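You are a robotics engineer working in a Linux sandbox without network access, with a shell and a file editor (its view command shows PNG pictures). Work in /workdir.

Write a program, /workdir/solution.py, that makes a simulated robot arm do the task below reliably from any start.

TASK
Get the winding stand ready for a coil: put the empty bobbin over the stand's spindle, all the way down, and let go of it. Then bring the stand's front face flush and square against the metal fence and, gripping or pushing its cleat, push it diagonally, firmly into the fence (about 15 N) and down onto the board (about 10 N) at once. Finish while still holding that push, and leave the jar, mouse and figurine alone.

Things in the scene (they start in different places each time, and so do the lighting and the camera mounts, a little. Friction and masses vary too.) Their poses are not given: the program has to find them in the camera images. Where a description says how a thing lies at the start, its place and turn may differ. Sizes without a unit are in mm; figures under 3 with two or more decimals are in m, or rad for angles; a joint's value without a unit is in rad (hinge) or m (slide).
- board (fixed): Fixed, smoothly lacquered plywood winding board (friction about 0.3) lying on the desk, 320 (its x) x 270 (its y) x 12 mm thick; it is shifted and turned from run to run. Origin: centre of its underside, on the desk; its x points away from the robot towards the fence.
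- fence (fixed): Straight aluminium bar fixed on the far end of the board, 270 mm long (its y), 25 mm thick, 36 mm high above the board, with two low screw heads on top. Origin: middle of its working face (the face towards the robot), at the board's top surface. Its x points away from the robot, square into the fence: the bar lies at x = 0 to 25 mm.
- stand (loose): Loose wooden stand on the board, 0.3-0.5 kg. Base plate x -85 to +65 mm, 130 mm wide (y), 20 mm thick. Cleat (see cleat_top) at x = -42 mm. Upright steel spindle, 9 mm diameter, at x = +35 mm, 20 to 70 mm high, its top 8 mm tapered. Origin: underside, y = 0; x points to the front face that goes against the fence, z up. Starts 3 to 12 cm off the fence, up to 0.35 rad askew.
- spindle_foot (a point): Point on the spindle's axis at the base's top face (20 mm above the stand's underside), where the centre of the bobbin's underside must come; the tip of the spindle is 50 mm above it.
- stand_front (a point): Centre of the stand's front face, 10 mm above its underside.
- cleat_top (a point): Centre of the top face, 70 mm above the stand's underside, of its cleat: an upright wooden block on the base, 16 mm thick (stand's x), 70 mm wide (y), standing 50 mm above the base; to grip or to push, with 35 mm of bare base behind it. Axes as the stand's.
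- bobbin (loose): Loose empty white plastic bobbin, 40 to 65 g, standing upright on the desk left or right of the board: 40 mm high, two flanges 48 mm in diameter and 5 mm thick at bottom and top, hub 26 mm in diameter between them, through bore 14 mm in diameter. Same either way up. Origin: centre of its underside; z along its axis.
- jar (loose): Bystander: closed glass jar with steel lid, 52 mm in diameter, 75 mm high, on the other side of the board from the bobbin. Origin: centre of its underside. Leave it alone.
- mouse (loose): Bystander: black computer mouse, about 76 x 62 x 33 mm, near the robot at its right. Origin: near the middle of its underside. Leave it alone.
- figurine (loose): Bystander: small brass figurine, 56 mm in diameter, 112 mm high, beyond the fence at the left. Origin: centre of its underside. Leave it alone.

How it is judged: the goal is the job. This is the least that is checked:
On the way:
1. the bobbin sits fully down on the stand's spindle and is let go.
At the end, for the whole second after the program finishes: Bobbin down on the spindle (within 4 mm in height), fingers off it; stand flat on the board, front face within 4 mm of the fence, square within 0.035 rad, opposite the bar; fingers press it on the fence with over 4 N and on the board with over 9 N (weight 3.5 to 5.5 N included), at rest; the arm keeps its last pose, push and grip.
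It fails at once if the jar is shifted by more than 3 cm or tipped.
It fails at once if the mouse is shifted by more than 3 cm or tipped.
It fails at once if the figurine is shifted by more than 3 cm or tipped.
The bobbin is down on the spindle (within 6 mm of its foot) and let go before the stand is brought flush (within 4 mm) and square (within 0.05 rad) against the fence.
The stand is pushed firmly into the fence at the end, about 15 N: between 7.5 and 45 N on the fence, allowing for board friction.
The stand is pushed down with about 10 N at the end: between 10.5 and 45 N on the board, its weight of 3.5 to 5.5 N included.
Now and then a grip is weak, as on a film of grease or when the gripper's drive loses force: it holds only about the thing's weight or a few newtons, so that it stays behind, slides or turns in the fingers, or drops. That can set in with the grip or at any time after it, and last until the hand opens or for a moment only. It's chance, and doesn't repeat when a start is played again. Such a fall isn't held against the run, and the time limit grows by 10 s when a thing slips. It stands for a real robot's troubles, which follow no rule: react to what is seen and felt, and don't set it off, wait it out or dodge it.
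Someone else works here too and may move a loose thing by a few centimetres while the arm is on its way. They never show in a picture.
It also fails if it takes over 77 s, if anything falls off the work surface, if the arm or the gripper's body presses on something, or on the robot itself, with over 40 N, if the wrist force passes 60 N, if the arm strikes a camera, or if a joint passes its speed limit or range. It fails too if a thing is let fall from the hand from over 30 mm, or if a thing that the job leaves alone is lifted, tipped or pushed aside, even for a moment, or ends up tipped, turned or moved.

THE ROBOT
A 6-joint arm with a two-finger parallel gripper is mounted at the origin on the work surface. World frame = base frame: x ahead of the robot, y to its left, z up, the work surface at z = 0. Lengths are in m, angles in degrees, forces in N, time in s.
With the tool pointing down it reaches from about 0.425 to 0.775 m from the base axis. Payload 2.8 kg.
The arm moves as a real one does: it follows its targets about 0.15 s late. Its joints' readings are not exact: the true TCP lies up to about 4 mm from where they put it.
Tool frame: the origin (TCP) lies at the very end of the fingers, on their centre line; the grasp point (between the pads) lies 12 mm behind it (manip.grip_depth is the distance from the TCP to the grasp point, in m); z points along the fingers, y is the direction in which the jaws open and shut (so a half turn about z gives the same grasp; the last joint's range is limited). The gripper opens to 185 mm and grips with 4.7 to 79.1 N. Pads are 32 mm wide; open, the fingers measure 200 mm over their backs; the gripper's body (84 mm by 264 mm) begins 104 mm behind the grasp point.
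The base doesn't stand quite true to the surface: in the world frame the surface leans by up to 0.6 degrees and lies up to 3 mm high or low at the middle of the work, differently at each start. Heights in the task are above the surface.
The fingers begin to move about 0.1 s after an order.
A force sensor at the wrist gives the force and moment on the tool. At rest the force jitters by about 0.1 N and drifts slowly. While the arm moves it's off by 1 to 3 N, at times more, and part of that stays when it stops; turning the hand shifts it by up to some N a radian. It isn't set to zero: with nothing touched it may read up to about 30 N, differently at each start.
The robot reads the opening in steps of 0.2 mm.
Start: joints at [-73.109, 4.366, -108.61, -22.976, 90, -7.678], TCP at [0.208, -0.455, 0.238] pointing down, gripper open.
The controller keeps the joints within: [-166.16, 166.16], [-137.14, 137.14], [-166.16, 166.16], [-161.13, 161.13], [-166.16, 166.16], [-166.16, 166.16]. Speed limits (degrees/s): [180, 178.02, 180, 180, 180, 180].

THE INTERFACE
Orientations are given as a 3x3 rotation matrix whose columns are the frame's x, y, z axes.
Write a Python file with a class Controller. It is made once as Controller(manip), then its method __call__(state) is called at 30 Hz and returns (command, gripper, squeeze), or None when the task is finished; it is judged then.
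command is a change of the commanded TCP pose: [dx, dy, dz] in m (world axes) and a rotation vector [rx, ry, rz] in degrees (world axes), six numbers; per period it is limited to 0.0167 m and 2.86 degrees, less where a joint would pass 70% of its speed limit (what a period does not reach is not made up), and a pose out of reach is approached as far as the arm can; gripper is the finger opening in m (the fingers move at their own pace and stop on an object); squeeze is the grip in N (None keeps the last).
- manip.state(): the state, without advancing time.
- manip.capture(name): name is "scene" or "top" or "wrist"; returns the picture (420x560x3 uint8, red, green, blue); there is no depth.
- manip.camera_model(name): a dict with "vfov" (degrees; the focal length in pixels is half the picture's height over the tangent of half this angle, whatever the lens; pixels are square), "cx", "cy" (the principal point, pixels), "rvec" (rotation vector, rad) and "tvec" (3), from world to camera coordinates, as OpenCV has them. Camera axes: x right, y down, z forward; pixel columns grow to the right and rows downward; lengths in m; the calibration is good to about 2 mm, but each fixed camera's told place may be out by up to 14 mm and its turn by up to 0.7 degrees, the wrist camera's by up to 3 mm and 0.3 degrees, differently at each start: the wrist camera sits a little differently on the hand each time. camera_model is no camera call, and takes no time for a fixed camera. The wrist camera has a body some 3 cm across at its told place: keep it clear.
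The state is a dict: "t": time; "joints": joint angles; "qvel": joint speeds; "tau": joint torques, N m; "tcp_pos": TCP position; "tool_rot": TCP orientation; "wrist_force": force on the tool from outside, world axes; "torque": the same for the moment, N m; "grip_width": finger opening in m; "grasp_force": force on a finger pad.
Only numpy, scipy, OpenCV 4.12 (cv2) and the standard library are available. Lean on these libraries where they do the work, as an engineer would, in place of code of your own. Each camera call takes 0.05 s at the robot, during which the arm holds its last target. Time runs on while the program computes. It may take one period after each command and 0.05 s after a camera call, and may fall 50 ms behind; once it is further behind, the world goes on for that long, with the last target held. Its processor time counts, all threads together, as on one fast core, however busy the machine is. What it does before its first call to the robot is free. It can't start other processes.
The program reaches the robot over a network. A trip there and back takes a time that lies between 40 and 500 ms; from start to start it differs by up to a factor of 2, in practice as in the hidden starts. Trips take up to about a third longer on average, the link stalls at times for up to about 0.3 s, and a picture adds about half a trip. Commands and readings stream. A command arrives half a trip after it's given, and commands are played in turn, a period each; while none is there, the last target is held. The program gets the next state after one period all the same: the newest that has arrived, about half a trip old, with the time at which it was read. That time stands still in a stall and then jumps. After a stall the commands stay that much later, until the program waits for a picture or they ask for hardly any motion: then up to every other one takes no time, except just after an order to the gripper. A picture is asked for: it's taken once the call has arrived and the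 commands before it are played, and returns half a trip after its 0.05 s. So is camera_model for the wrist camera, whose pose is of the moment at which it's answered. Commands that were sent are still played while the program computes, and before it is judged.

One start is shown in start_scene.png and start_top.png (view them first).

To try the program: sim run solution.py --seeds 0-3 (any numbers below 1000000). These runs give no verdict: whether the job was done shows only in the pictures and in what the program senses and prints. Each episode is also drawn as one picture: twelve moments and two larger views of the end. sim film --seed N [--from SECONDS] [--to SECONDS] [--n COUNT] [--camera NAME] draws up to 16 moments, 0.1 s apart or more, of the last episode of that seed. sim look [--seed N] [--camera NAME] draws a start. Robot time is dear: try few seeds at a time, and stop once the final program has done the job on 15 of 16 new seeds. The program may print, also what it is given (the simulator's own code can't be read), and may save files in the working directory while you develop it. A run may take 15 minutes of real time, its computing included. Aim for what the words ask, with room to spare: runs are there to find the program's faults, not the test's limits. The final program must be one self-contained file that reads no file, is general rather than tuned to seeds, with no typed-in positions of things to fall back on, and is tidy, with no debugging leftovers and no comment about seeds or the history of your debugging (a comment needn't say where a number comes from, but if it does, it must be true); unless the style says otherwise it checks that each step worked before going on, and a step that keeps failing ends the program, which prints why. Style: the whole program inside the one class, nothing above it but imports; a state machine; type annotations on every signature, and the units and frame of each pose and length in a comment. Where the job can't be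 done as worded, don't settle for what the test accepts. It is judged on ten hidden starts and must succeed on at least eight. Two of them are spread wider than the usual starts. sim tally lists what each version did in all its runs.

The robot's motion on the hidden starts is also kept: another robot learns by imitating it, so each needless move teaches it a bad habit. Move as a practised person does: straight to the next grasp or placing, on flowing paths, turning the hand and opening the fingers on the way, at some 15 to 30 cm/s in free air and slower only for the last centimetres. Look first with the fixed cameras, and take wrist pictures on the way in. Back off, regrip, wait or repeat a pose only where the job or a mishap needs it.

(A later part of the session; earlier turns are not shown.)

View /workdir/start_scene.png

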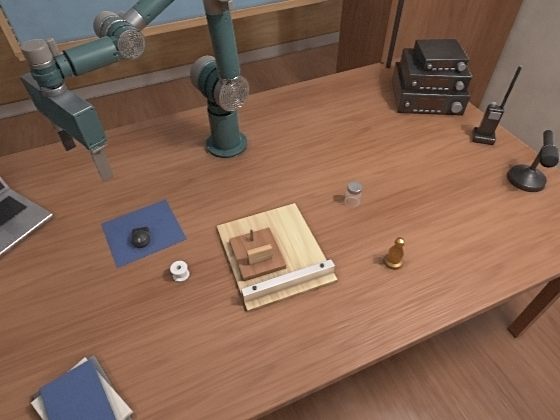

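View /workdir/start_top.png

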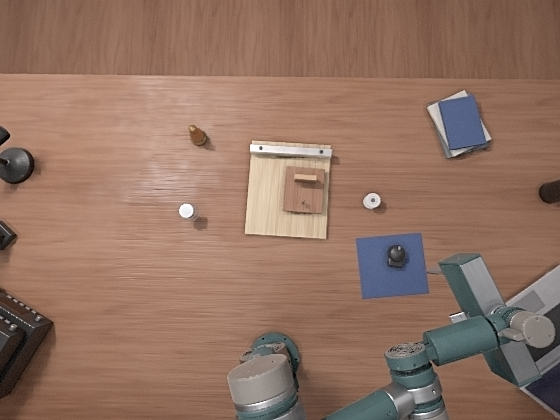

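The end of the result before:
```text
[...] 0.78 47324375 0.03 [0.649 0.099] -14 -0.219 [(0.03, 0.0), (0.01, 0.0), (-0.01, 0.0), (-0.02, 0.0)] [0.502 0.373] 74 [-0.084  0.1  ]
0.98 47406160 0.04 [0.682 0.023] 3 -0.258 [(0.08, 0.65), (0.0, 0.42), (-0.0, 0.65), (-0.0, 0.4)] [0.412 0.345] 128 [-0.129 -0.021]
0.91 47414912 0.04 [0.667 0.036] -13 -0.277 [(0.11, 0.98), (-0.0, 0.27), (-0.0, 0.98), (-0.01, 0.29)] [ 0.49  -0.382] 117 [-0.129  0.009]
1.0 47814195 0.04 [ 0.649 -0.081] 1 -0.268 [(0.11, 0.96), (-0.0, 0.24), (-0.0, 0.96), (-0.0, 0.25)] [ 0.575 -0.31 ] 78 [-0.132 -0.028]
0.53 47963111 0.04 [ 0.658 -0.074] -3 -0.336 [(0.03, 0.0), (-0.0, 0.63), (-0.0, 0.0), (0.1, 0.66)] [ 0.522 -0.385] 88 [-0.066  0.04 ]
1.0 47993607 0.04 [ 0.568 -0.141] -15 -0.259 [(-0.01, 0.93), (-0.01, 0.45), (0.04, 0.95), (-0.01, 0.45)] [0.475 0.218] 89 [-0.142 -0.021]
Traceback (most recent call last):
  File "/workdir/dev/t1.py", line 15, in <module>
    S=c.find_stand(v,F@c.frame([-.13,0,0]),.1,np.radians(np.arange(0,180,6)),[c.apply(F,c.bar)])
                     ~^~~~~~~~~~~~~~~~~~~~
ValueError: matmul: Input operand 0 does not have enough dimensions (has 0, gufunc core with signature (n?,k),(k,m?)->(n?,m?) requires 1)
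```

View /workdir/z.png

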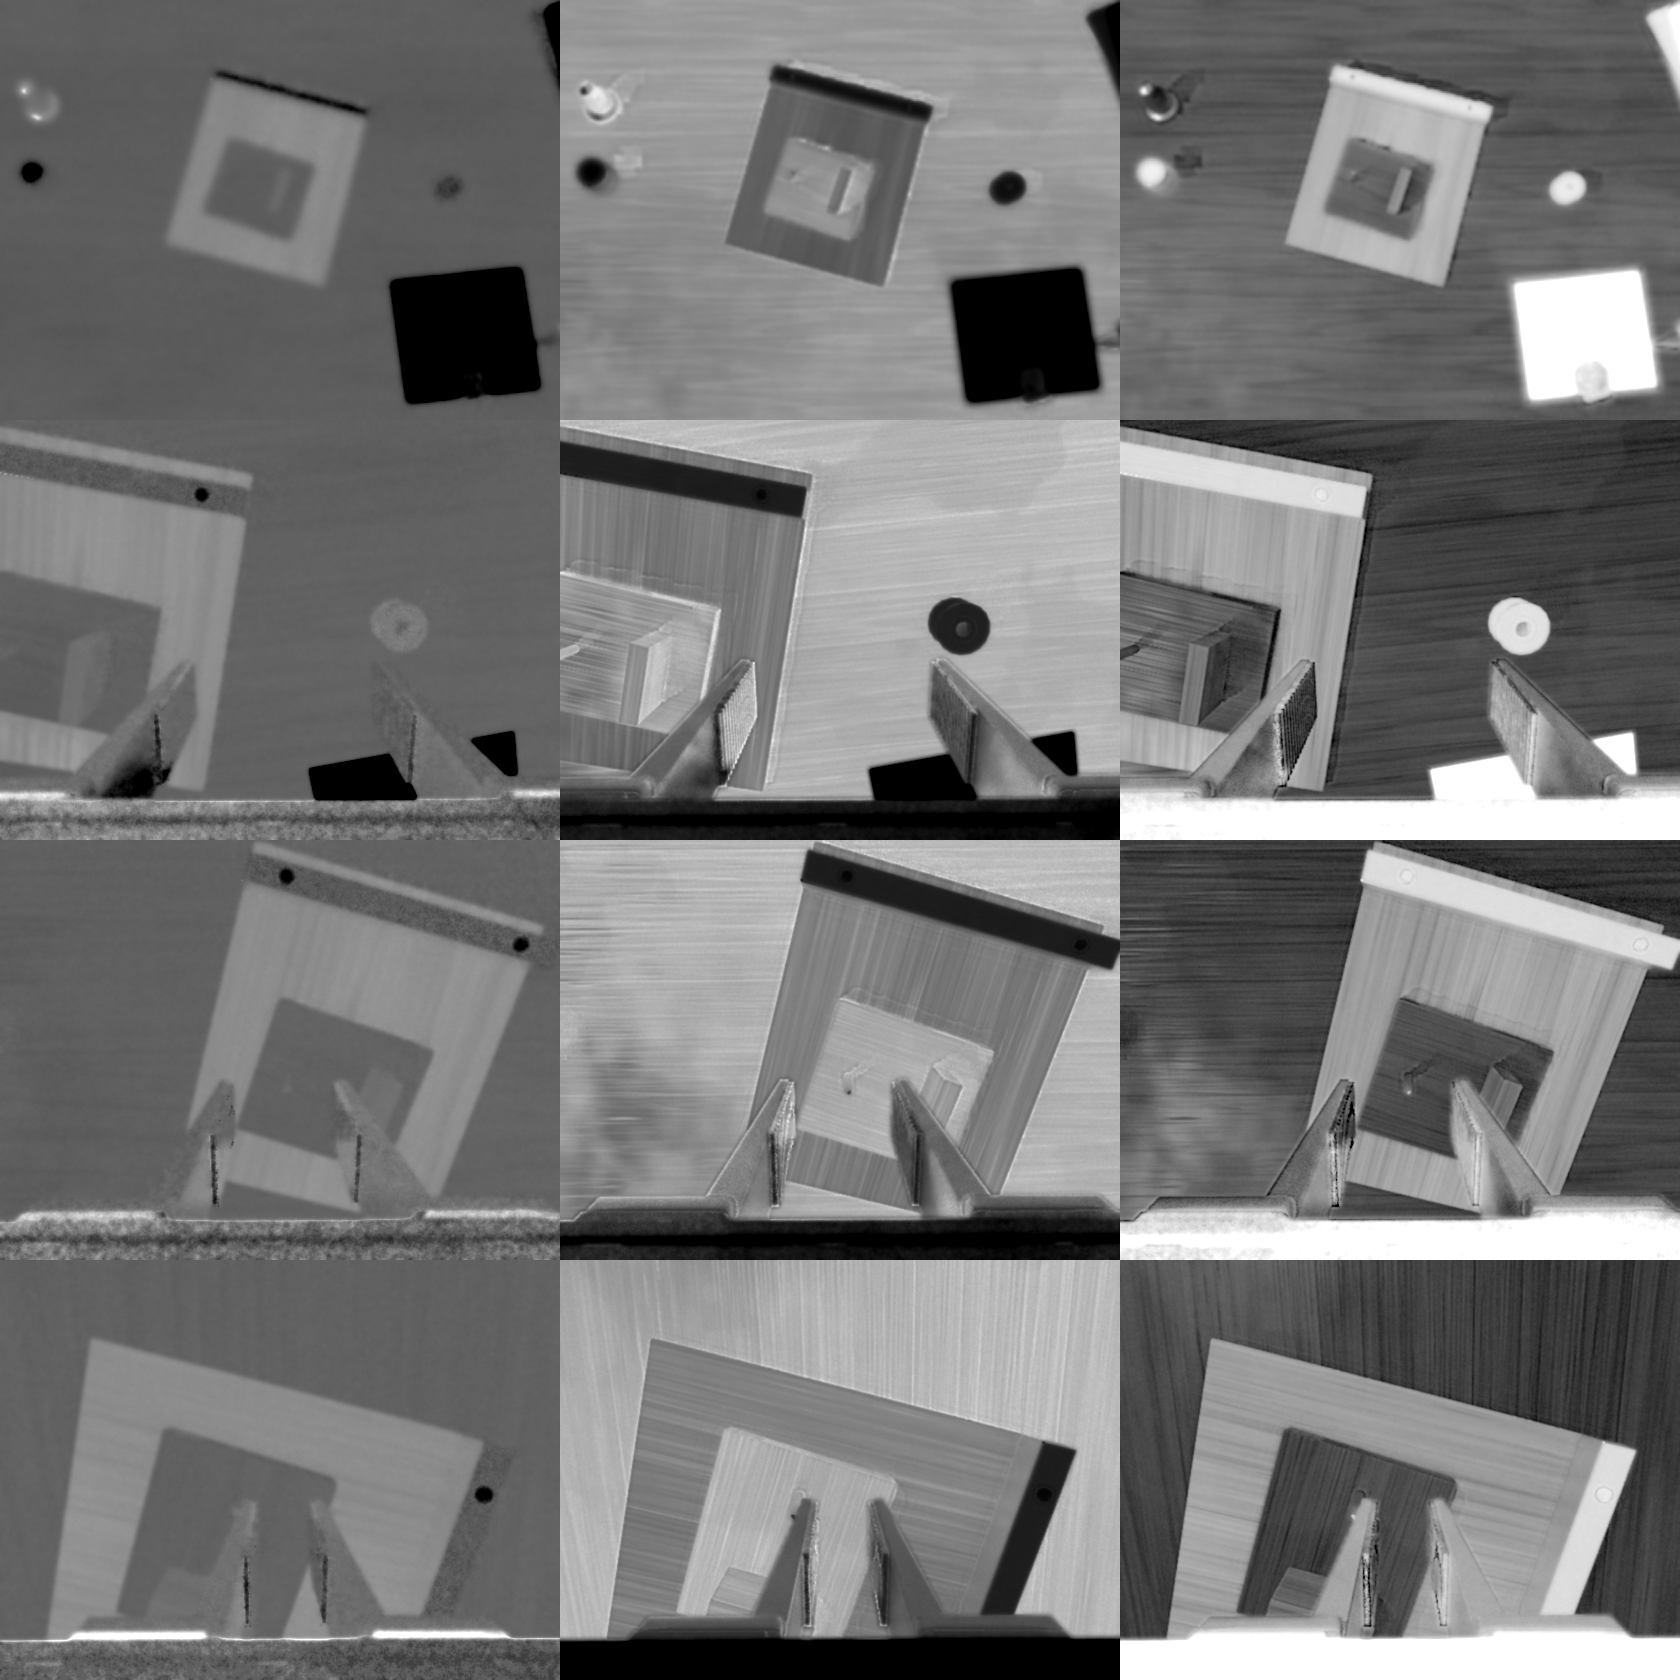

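```bash
cd /workdir; cat > dev/t0.py <<'E'
import pickle,glob,cv2,numpy as np
o=[]
for f in sorted(glob.glob('dev/starts/*')):
    d=pickle.load(open(f,'rb')); im=cv2.GaussianBlur(d['top'][0].astype('f4'),(0,0),.7)
    m=np.median(im[110:300:3,100:460:3].reshape(-1,3),0); m2=np.median(d['scene'][0][130:330:3,100:460:3].reshape(-1,3),0)
    R,G,B=cv2.split(im); h0=(G-B)/np.maximum(R-B,25)
    R,G,B=cv2.split(im/m*np.float32([1,.72,.58]).astype('f4')*170); h=(G-B)/np.maximum(R-B,25)
    print(f[-12:-4],m.round(),(m/m[0]).round(2),(m2/m2[0]).round(2),np.percentile(h0[110:300,160:400],[5,50,93,97]).round(2),np.percentile(h[110:300,160:400],[5,50,93,97]).round(2))
    o.append(np.clip(h[100:300,130:450]*255,0,255).astype('u1'))
cv2.imwrite('z.png',np.vstack([np.hstack(o[i:i+5]) for i in range(0,30,5)]))
E
python3 dev/t0.py
```

View /workdir/z.png

```text
46152933 [175. 136. 116.] [1.   0.78 0.66] [1.   0.72 0.56] [-0.17  0.36  0.46  0.48] [0.11 0.35 0.42 0.43]
46848217 [172. 134. 110.] [1.   0.78 0.64] [1.   0.74 0.58] [-0.09  0.39  0.45  0.46] [0.03 0.35 0.38 0.39]
46946824 [158. 118.  99.] [1.   0.75 0.63] [1.   0.75 0.61] [-0.63  0.35  0.49  0.51] [-0.53  0.34  0.47  0.48]
47003046 [147. 115.  99.] [1.   0.78 0.67] [1.   0.74 0.57] [-0.46  0.35  0.51  0.53] [-0.24  0.35  0.46  0.47]
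47038930 [162. 128. 111.] [1.   0.79 0.68] [1.   0.78 0.65] [-0.08  0.37  0.53  0.54] [0.22 0.35 0.46 0.46]
47324375 [168. 131. 109.] [1.   0.78 0.65] [1.   0.75 0.59] [-0.1   0.39  0.5   0.51] [0.06 0.35 0.42 0.43]
47406160 [168. 133. 114.] [1.   0.79 0.68] [1.   0.74 0.57] [-0.    0.38  0.53  0.54] [0.23 0.35 0.44 0.45]
47414912 [164. 129. 110.] [1.   0.79 0.67] [1.   0.73 0.56] [-0.39  0.37  0.59  0.61] [-0.18  0.35  0.48  0.49]
47814195 [157. 120. 103.] [1.   0.76 0.66] [1.   0.74 0.6 ] [-0.67  0.32  0.52  0.54] [-0.36  0.34  0.51  0.53]
47963111 [158. 119. 100.] [1.   0.75 0.64] [1.   0.72 0.56] [-0.2   0.34  0.5   0.51] [0.02 0.35 0.48 0.49]
47993607 [179. 137. 110.] [1.   0.76 0.61] [1.   0.72 0.55] [0.1  0.39 0.55 0.57] [0.06 0.34 0.44 0.45]
48051882 [176. 136. 116.] [1.   0.77 0.66] [1.   0.72 0.56] [0.   0.36 0.48 0.5 ] [0.23 0.36 0.45 0.46]
48248987 [154. 120. 102.] [1.   0.78 0.66] [1.   0.76 0.64] [-0.29  0.38  0.51  0.53] [-0.04  0.36  0.45  0.46]
48357388 [167. 127. 106.] [1.   0.76 0.63] [1.   0.74 0.56] [-0.05  0.37  0.51  0.53] [0.15 0.35 0.46 0.47]
48453394 [183. 138. 116.] [1.   0.75 0.63] [1.   0.73 0.59] [-0.11  0.35  0.61  0.64] [0.04 0.35 0.56 0.58]
48518855 [178. 135. 117.] [1.   0.76 0.66] [1.   0.72 0.57] [-0.07  0.32  0.54  0.55] [0.3  0.34 0.52 0.53]
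48916891 [170. 132. 114.] [1.   0.78 0.67] [1.   0.72 0.57] [-0.05  0.34  0.44  0.45] [0.31 0.34 0.42 0.43]
48987198 [170. 130. 109.] [1.   0.76 0.64] [1.   0.74 0.59] [-0.04  0.36  0.57  0.59] [0.18 0.35 0.51 0.53]
48991000 [177. 138. 114.] [1.   0.78 0.65] [1.   0.72 0.54] [0.   0.4  0.55 0.57] [0.18 0.35 0.45 0.46]
49089517 [170. 131. 109.] [1.   0.77 0.64] [1.   0.72 0.55] [-0.52  0.36  0.57  0.59] [-0.36  0.34  0.49  0.5 ]
49173938 [154. 119. 101.] [1.   0.78 0.65] [1.   0.75 0.6 ] [-0.81  0.37  0.55  0.57] [-0.63  0.35  0.48  0.49]
49563092 [159. 121.  99.] [1.   0.76 0.63] [1.   0.73 0.57] [-0.85  0.4   0.48  0.5 ] [-0.77  0.36  0.42  0.42]
49596007 [180. 135. 111.] [1.   0.75 0.62] [1.   0.71 0.53] [0.05 0.36 0.55 0.58] [0.18 0.35 0.5  0.52]
49783568 [158. 122. 105.] [1.   0.78 0.67] [1.   0.75 0.6 ] [-0.04  0.36  0.45  0.46] [0.18 0.36 0.43 0.43]
49863496 [184. 139. 116.] [1.   0.75 0.63] [1.   0.74 0.6 ] [-0.3   0.36  0.53  0.54] [-0.16  0.35  0.48  0.49]
50067950 [164. 125. 103.] [1.   0.76 0.63] [1.   0.72 0.55] [0.01 0.38 0.54 0.55] [0.19 0.35 0.47 0.48]
50284833 [153. 116.  98.] [1.   0.76 0.64] [1.   0.72 0.55] [-0.45  0.38  0.54  0.55] [-0.33  0.37  0.49  0.5 ]
50830876 [158. 120. 100.] [1.   0.76 0.63] [1.   0.73 0.55] [-0.42  0.36  0.57  0.59] [-0.31  0.35  0.51  0.52]
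50837278 [173. 133. 111.] [1.   0.77 0.64] [1.   0.75 0.63] [-0.05  0.38  0.57  0.58] [0.09 0.35 0.49 0.5 ]
51449592 [168. 129. 109.] [1.   0.77 0.65] [1.   0.71 0.54] [-0.39  0.36  0.58  0.61] [-0.24  0.35  0.51  0.53]
```

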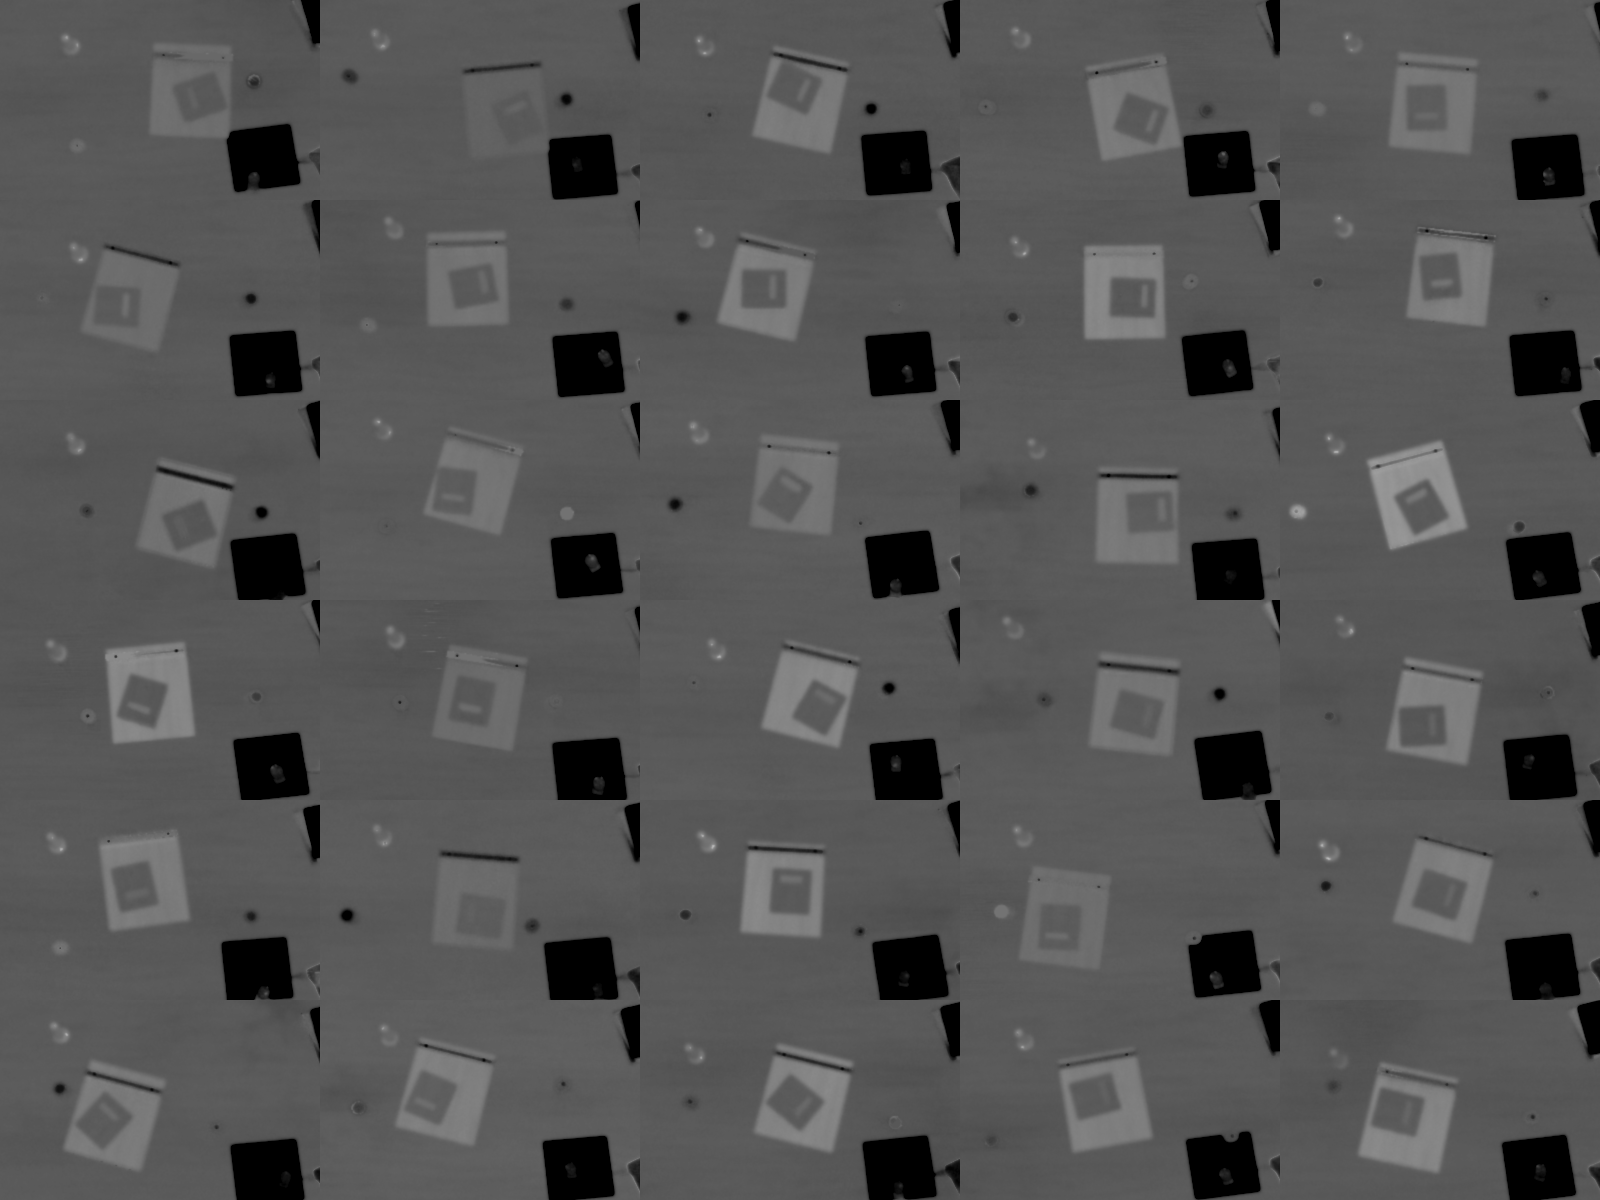

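```bash
cd /workdir; cat > dev/t0.py <<'E'
import pickle,glob,cv2,numpy as np
o=[]
fs=sorted(glob.glob('dev/starts/*'))
for i in (0,1,5,16,21,23,20,28):
    d=pickle.load(open(fs[i],'rb')); im=cv2.GaussianBlur(d['top'][0].astype('f4'),(0,0),.7)[100:300,130:450]
    R,G,B=cv2.split(im); h=(G-B)/np.maximum(R-B,25); g=G/R
    sc=lambda x,k: np.dstack([np.clip((x-np.median(x))*k+80,0,255).astype('u1')]*3)
    o.append(np.hstack([im[...,::-1].astype('u1'),sc(h,700),sc(g,1000),sc(g-.4*B/R,1600),sc(G-.5*R-.4*B,5)]))
cv2.imwrite('z.png',np.vstack(o))
E
python3 dev/t0.py
```

View /workdir/z.png

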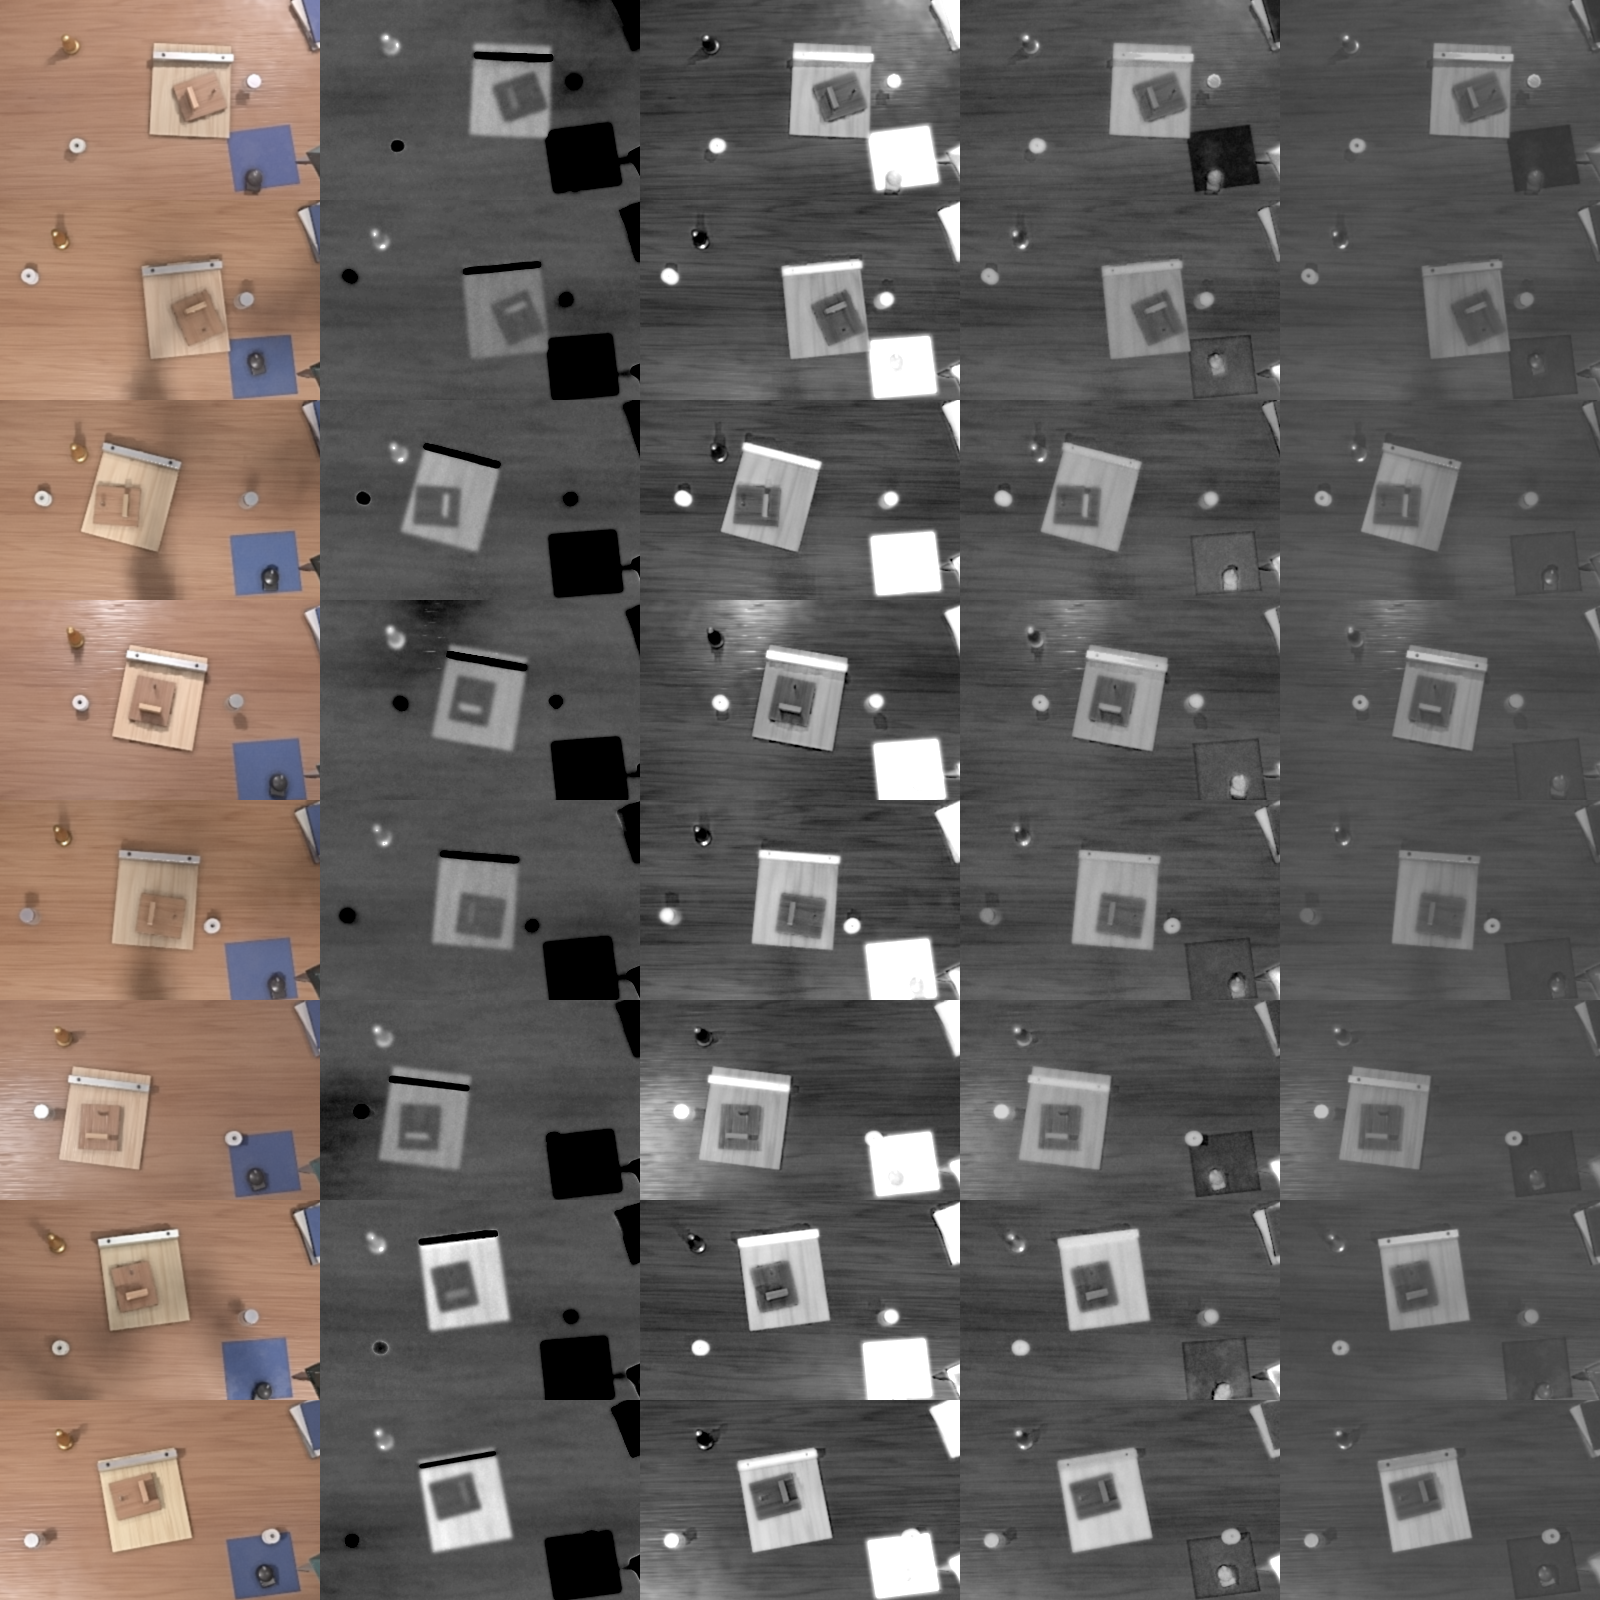

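```bash
cd /workdir; python3 - <<'E'
s=open('dev/vis.py').read()
s=s.replace('''        yellow: np.ndarray   # positive on the plywood, negative on the desk and the stand's base
        hue: np.ndarray      # 0 red to 1 yellow; unaffected by shadows
''','''        pale: np.ndarray     # high on the plywood and the cleat, low on the desk and the stand's base
''')
s=s.replace('''        view = self.View(matrix, green - (red + blue) / 2, (green - blue) / np.maximum(red - blue, 25),
                         2 * low - high, np.zeros(red.shape, np.uint8))
''','''        view = self.View(matrix, (green - blue / 2) / (high + 1), 2 * low - high, np.zeros(red.shape, np.uint8))
''')
a=s.index('    def find_fence'); b=s.index('    def find_bobbin')
s=s[:a]+'''    def find_rectangle(self, view: View, image: np.ndarray, hidden: np.ndarray, guess: np.ndarray,
                       size: Sequence[float], half: float, yaws: np.ndarray) -> np.ndarray:
        """World pose of the centre of a rectangle (size in m) that is higher in the image than its border.

        It is sought in the guess's xy plane, within half (m) of its origin, at these turns from it (rad).
        """
        cell = max(size) / 40
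        flat, grid = self.plan_view(view, np.where(hidden, np.float32("nan"), image), guess,
                                    (half + 30 * cell,) * 2, cell, np.nan)
        low, high = np.percentile(np.append(flat[np.isfinite(flat)], 0), [10, 90])
        flat = np.nan_to_num(np.clip(flat, low, high) - (low + high) / 2).astype(np.float32)
        x, y = np.meshgrid(np.arange(-30, 31), np.arange(-30, 31))
        matches = []
        for yaw in yaws:
            out = np.maximum(np.abs(x * np.cos(yaw) + y * np.sin(yaw)) - size[0] / 2 / cell,
                             np.abs(y * np.cos(yaw) - x * np.sin(yaw)) - size[1] / 2 / cell)
            inner, outer = np.maximum(1 - np.abs(out + 1.5) / 2, 0), np.maximum(1 - np.abs(out - 1.5) / 2, 0)
            shape = (inner / inner.sum() - outer / outer.sum()).astype(np.float32)
            _, score, _, (column, row) = cv2.minMaxLoc(cv2.matchTemplate(flat, shape, cv2.TM_CCORR))
            matches.append((score, column + 30, row + 30, yaw))
        _, column, row, yaw = max(matches)
        return self.frame(self.apply(grid, [column, row, 0]), self.heading(guess) + yaw)

    def find_fence(self, view: View) -> Optional[np.ndarray]:
        """Fence pose (world) from a picture of the whole board; also notes where the board lies under it."""
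        board = self.find_rectangle(view, view.pale, view.hidden, self.frame([0.6, 0, 0.012]), (0.32, 0.27), 0.3,
                                    np.radians(np.arange(-45, 46, 3)))
        board, _ = self.fit(view, board, [([self.board], view.pale, 0.015, view.hidden)],
                            (0.01, 0.01, 1e-5, 1e-5, 1e-5, 0.05), (4, 2))
        flat, grid = self.plan_view(view, view.white, board @ self.frame([0.13, 0, 0.036]), (0.07, 0.11), 0.0025)
        column = np.convolve(np.median(flat, axis=0), np.ones(11), "same").argmax()
        fence = self.frame(self.apply(grid, [column - 5, flat.shape[0] // 2, -0.036]), self.heading(board))
        fence, share = self.fit(view, fence, [([self.bar[1::2]], view.white, 12, view.hidden)],
                                (0.01, 0.003, 1e-5, 1e-5, 1e-5, 0.02), (3, 2))
        self.board = self.board + [self.apply(np.linalg.inv(fence), board[:3, 3])[0], 0, 0]
        print(round(share,2),round(np.degrees(self.heading(board)-self.heading(fence)),2),end=' ')
        return fence

    def find_stand(self, view: View, hidden: np.ndarray, guess: np.ndarray, half: float, yaws: np.ndarray) -> np.ndarray:
        middle = self.frame([-0.010, 0, 0.016])
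        return self.find_rectangle(view, -view.pale, hidden, guess @ middle, (0.15, 0.13), half, yaws) @ np.linalg.inv(middle)

    def cleat_contrast(self, view: View, stand: np.ndarray) -> float:
        """How much paler than the base the picture is where this stand pose (world) has its cleat's top."""
        top = self.plan_view(view, view.pale, stand @ self.frame([-0.042, 0, 0.070]), (0.004, 0.028), 0.002)[0]
        base = self.plan_view(view, view.pale, stand @ self.frame([-0.01, 0, 0.020]), (0.06, 0.05), 0.004)[0]
        return float(np.median(top) - np.median(base))

    def hand_parts(self, opening: float) -> list[np.ndarray]:
        """The two fingers and the gripper's body (tool frame, m) at this opening (m)."""
        finger = np.vstack([self.box((-0.016, 0.016), (0, 0.008), (0,)), self.box((-0.018, 0.018), (0, 0.032), (-0.11,))])
        finger[:, 1] += opening / 2
        return [finger, finger * [1, -1, 1], self.box((-0.042, 0.042), (-0.132, 0.132), (-0.13, -0.105))]

'''+s[b:]
s=s.replace("        self.spool =","        self.board = self.box((-0.160, 0.160), (-0.135, 0.135), (-0.012, 0.0))\n        self.spool =")
open('dev/vis.py','w').write(s)
t=open('dev/t1.py').read()
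t=t.replace("    v=c.make","    c=Controller(None);v=c.make").replace("c.find_stand(v,F@c.frame([-.13,0,0]),.1,np.radians(np.arange(0,180,6)),[c.apply(F,c.bar)])","c.find_stand(v,v.hidden,F@c.frame([-.13,0,0]),.1,np.radians(np.arange(0,180,6)))").replace("-v.yellow,3","-v.pale,.015").replace("cleat_hue","cleat_contrast")
open('dev/t1.py','w').write(t)
E
rm z.png; python3 dev/t1.py | sed 's/np.float64//g'
```

View /workdir/z.png

```text
1.0 -0.16 46152933 0.05 [ 0.62  -0.158] -3 -0.254 [(0.0, 0.59), (0.0, 0.39), (0.02, 0.59), (-0.0, 0.39)] [0.345 0.23 ] 102 [-0.123 -0.028]
0.8 -0.0 46848217 0.04 [ 0.592 -0.102] 6 -0.278 [(-0.0, 0.0), (0.0, 0.0), (0.03, 0.0), (-0.0, 0.0)] [0.572 0.408] 77 [-0.158 -0.033]
1.0 -0.08 46946824 0.05 [ 0.613 -0.077] -12 -0.27 [(0.03, 0.86), (0.0, 0.62), (-0.0, 0.86), (-0.0, 0.62)] [0.442 0.248] 109 [-0.08   0.031]
1.0 -0.23 47003046 0.05 [ 0.596 -0.058] 12 -0.274 [(0.03, 0.95), (-0.0, 0.25), (0.0, 0.95), (-0.0, 0.21)] [0.465 0.402] 93 [-0.162 -0.015]
1.0 -0.17 47038930 0.05 [0.595 0.001] -4 -0.261 [(0.02, 0.84), (-0.0, 0.43), (-0.0, 0.84), (-0.0, 0.43)] [0.465 0.395] 113 [-0.122  0.021]
1.0 0.19 47324375 0.05 [0.637 0.048] -14 -0.283 [(0.04, 0.59), (-0.01, 0.34), (-0.0, 0.59), (-0.0, 0.32)] [0.502 0.373] 74 [-0.167  0.034]
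0.98 -0.0 47406160 0.05 [0.681 0.022] 3 -0.257 [(0.03, 0.93), (0.0, 0.29), (-0.0, 0.93), (-0.0, 0.29)] [0.412 0.345] 128 [-0.131 -0.022]
0.46 2.13 47414912 0.04 [ 0.871 -0.286] -3 -0.244 [(0.0, 0.0), (0.0, 0.0), (0.0, 0.0), (0.0, 0.0)] [ 0.49  -0.382] 117 [-0.225  0.091]
1.0 0.16 47814195 0.05 [ 0.649 -0.081] 1 -0.268 [(0.04, 1.0), (0.0, 0.29), (0.0, 1.0), (-0.0, 0.29)] [ 0.575 -0.31 ] 78 [-0.131 -0.027]
1.0 -0.25 47963111 0.05 [ 0.724 -0.081] -5 -0.283 [(0.04, 1.0), (-0.0, 0.31), (0.0, 1.0), (-0.0, 0.31)] [ 0.522 -0.385] 88 [-0.134  0.039]
1.0 0.18 47993607 0.05 [ 0.568 -0.141] -15 -0.259 [(-0.0, 0.95), (-0.01, 0.46), (0.02, 0.95), (-0.0, 0.46)] [0.475 0.218] 89 [-0.142 -0.02 ]
0.95 -0.23 48051882 0.06 [ 0.693 -0.027] -14 -0.271 [(0.03, 0.8), (-0.0, 0.42), (-0.0, 0.8), (-0.0, 0.44)] [0.417 0.29 ] 84 [-0.169  0.052]
1.0 -0.14 48248987 0.06 [ 0.665 -0.044] -7 -0.255 [(0.04, 0.86), (-0.0, 0.27), (-0.0, 0.86), (-0.0, 0.25)] [ 0.43 -0.24] 86 [-0.139  0.027]
0.98 -0.03 48357388 0.05 [ 0.579 -0.063] 0 -0.27 [(0.03, 0.91), (-0.0, 0.45), (-0.0, 0.91), (0.0, 0.46)] [ 0.48 -0.38] 64 [-0.103 -0.041]
1.0 -0.37 48453394 0.06 [0.641 0.079] 15 -0.263 [(-0.0, 0.93), (-0.0, 0.48), (0.05, 0.93), (-0.0, 0.48)] [0.485 0.45 ] 90 [-0.152 -0.003]
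1.0 -0.21 48518855 0.06 [0.656 0.012] 5 -0.269 [(-0.0, 1.0), (-0.0, 0.46), (0.04, 1.0), (-0.01, 0.46)] [0.465 0.205] 120 [-0.141  0.025]
1.0 0.0 48916891 0.06 [ 0.64 -0.04] -9 -0.263 [(0.04, 0.89), (-0.0, 0.29), (-0.0, 0.89), (0.0, 0.29)] [0.505 0.24 ] 131 [-0.126  0.022]
0.91 0.09 48987198 0.06 [ 0.658 -0.092] -14 -0.271 [(0.03, 0.95), (0.0, 0.29), (-0.0, 0.95), (0.0, 0.25)] [0.577 0.33 ] 74 [-0.155 -0.039]
0.98 -0.16 48991000 0.06 [ 0.608 -0.082] -7 -0.257 [(0.02, 0.95), (0.0, 0.3), (0.0, 0.95), (-0.0, 0.3)] [0.522 0.225] 103 [-0.136 -0.011]
1.0 -0.23 49089517 0.06 [ 0.593 -0.045] -10 -0.264 [(0.03, 0.96), (-0.0, 0.25), (0.0, 0.96), (-0.0, 0.45)] [ 0.545 -0.4  ] 110 [-0.166  0.034]
1.0 0.15 49173938 0.06 [0.718 0.014] 9 -0.282 [(0.02, 1.0), (-0.0, 0.22), (0.0, 1.0), (-0.0, 0.22)] [0.357 0.263] 89 [-0.146  0.034]
1.0 -0.1 49563092 0.05 [ 0.657 -0.047] -4 -0.285 [(-0.0, 0.29), (-0.0, 0.0), (0.01, 0.25), (-0.0, 0.0)] [ 0.442 -0.225] 102 [-0.18 -0.02]
0.58 -0.28 49596007 0.06 [0.686 0.008] -5 -0.273 [(0.0, 0.98), (-0.0, 0.45), (0.04, 0.98), (-0.0, 0.45)] [ 0.417 -0.232] 112 [-0.126 -0.025]
1.0 -0.25 49783568 0.05 [0.571 0.142] -8 -0.257 [(0.03, 0.32), (-0.0, 0.21), (0.0, 0.32), (-0.0, 0.21)] [ 0.395 -0.272] 87 [-0.135  0.014]
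1.0 -0.2 49863496 0.05 [ 0.693 -0.099] -16 -0.28 [(0.03, 0.96), (0.0, 0.3), (-0.0, 0.96), (-0.0, 0.29)] [ 0.545 -0.36 ] 72 [-0.151  0.009]
1.0 -0.13 50067950 0.06 [0.576 0.116] -14 -0.257 [(0.03, 0.96), (-0.0, 0.24), (-0.0, 0.96), (-0.01, 0.24)] [ 0.442 -0.2  ] 140 [-0.128  0.029]
0.56 -0.18 50284833 0.06 [0.679 0.044] -13 -0.272 [(0.0, 0.98), (0.0, 0.31), (0.03, 0.98), (-0.0, 0.31)] [ 0.592 -0.327] 73 [-0.151  0.042]
1.0 -0.13 50830876 0.05 [ 0.653 -0.078] -14 -0.262 [(0.03, 0.96), (-0.0, 0.25), (-0.0, 0.96), (0.0, 0.25)] [0.53  0.325] 72 [-0.13   0.026]
0.59 -0.69 50837278 0.06 [0.663 0.031] 9 -0.277 [(0.02, 0.96), (-0.0, 0.25), (0.0, 0.96), (-0.0, 0.27)] [ 0.405 -0.405] 82 [-0.105  0.031]
0.98 -1.48 51449592 0.06 [0.605 0.03 ] -13 -0.274 [(0.02, 0.98), (-0.0, 0.46), (-0.0, 0.98), (-0.0, 0.46)] [ 0.48  -0.352] 90 [-0.11   0.037]
```

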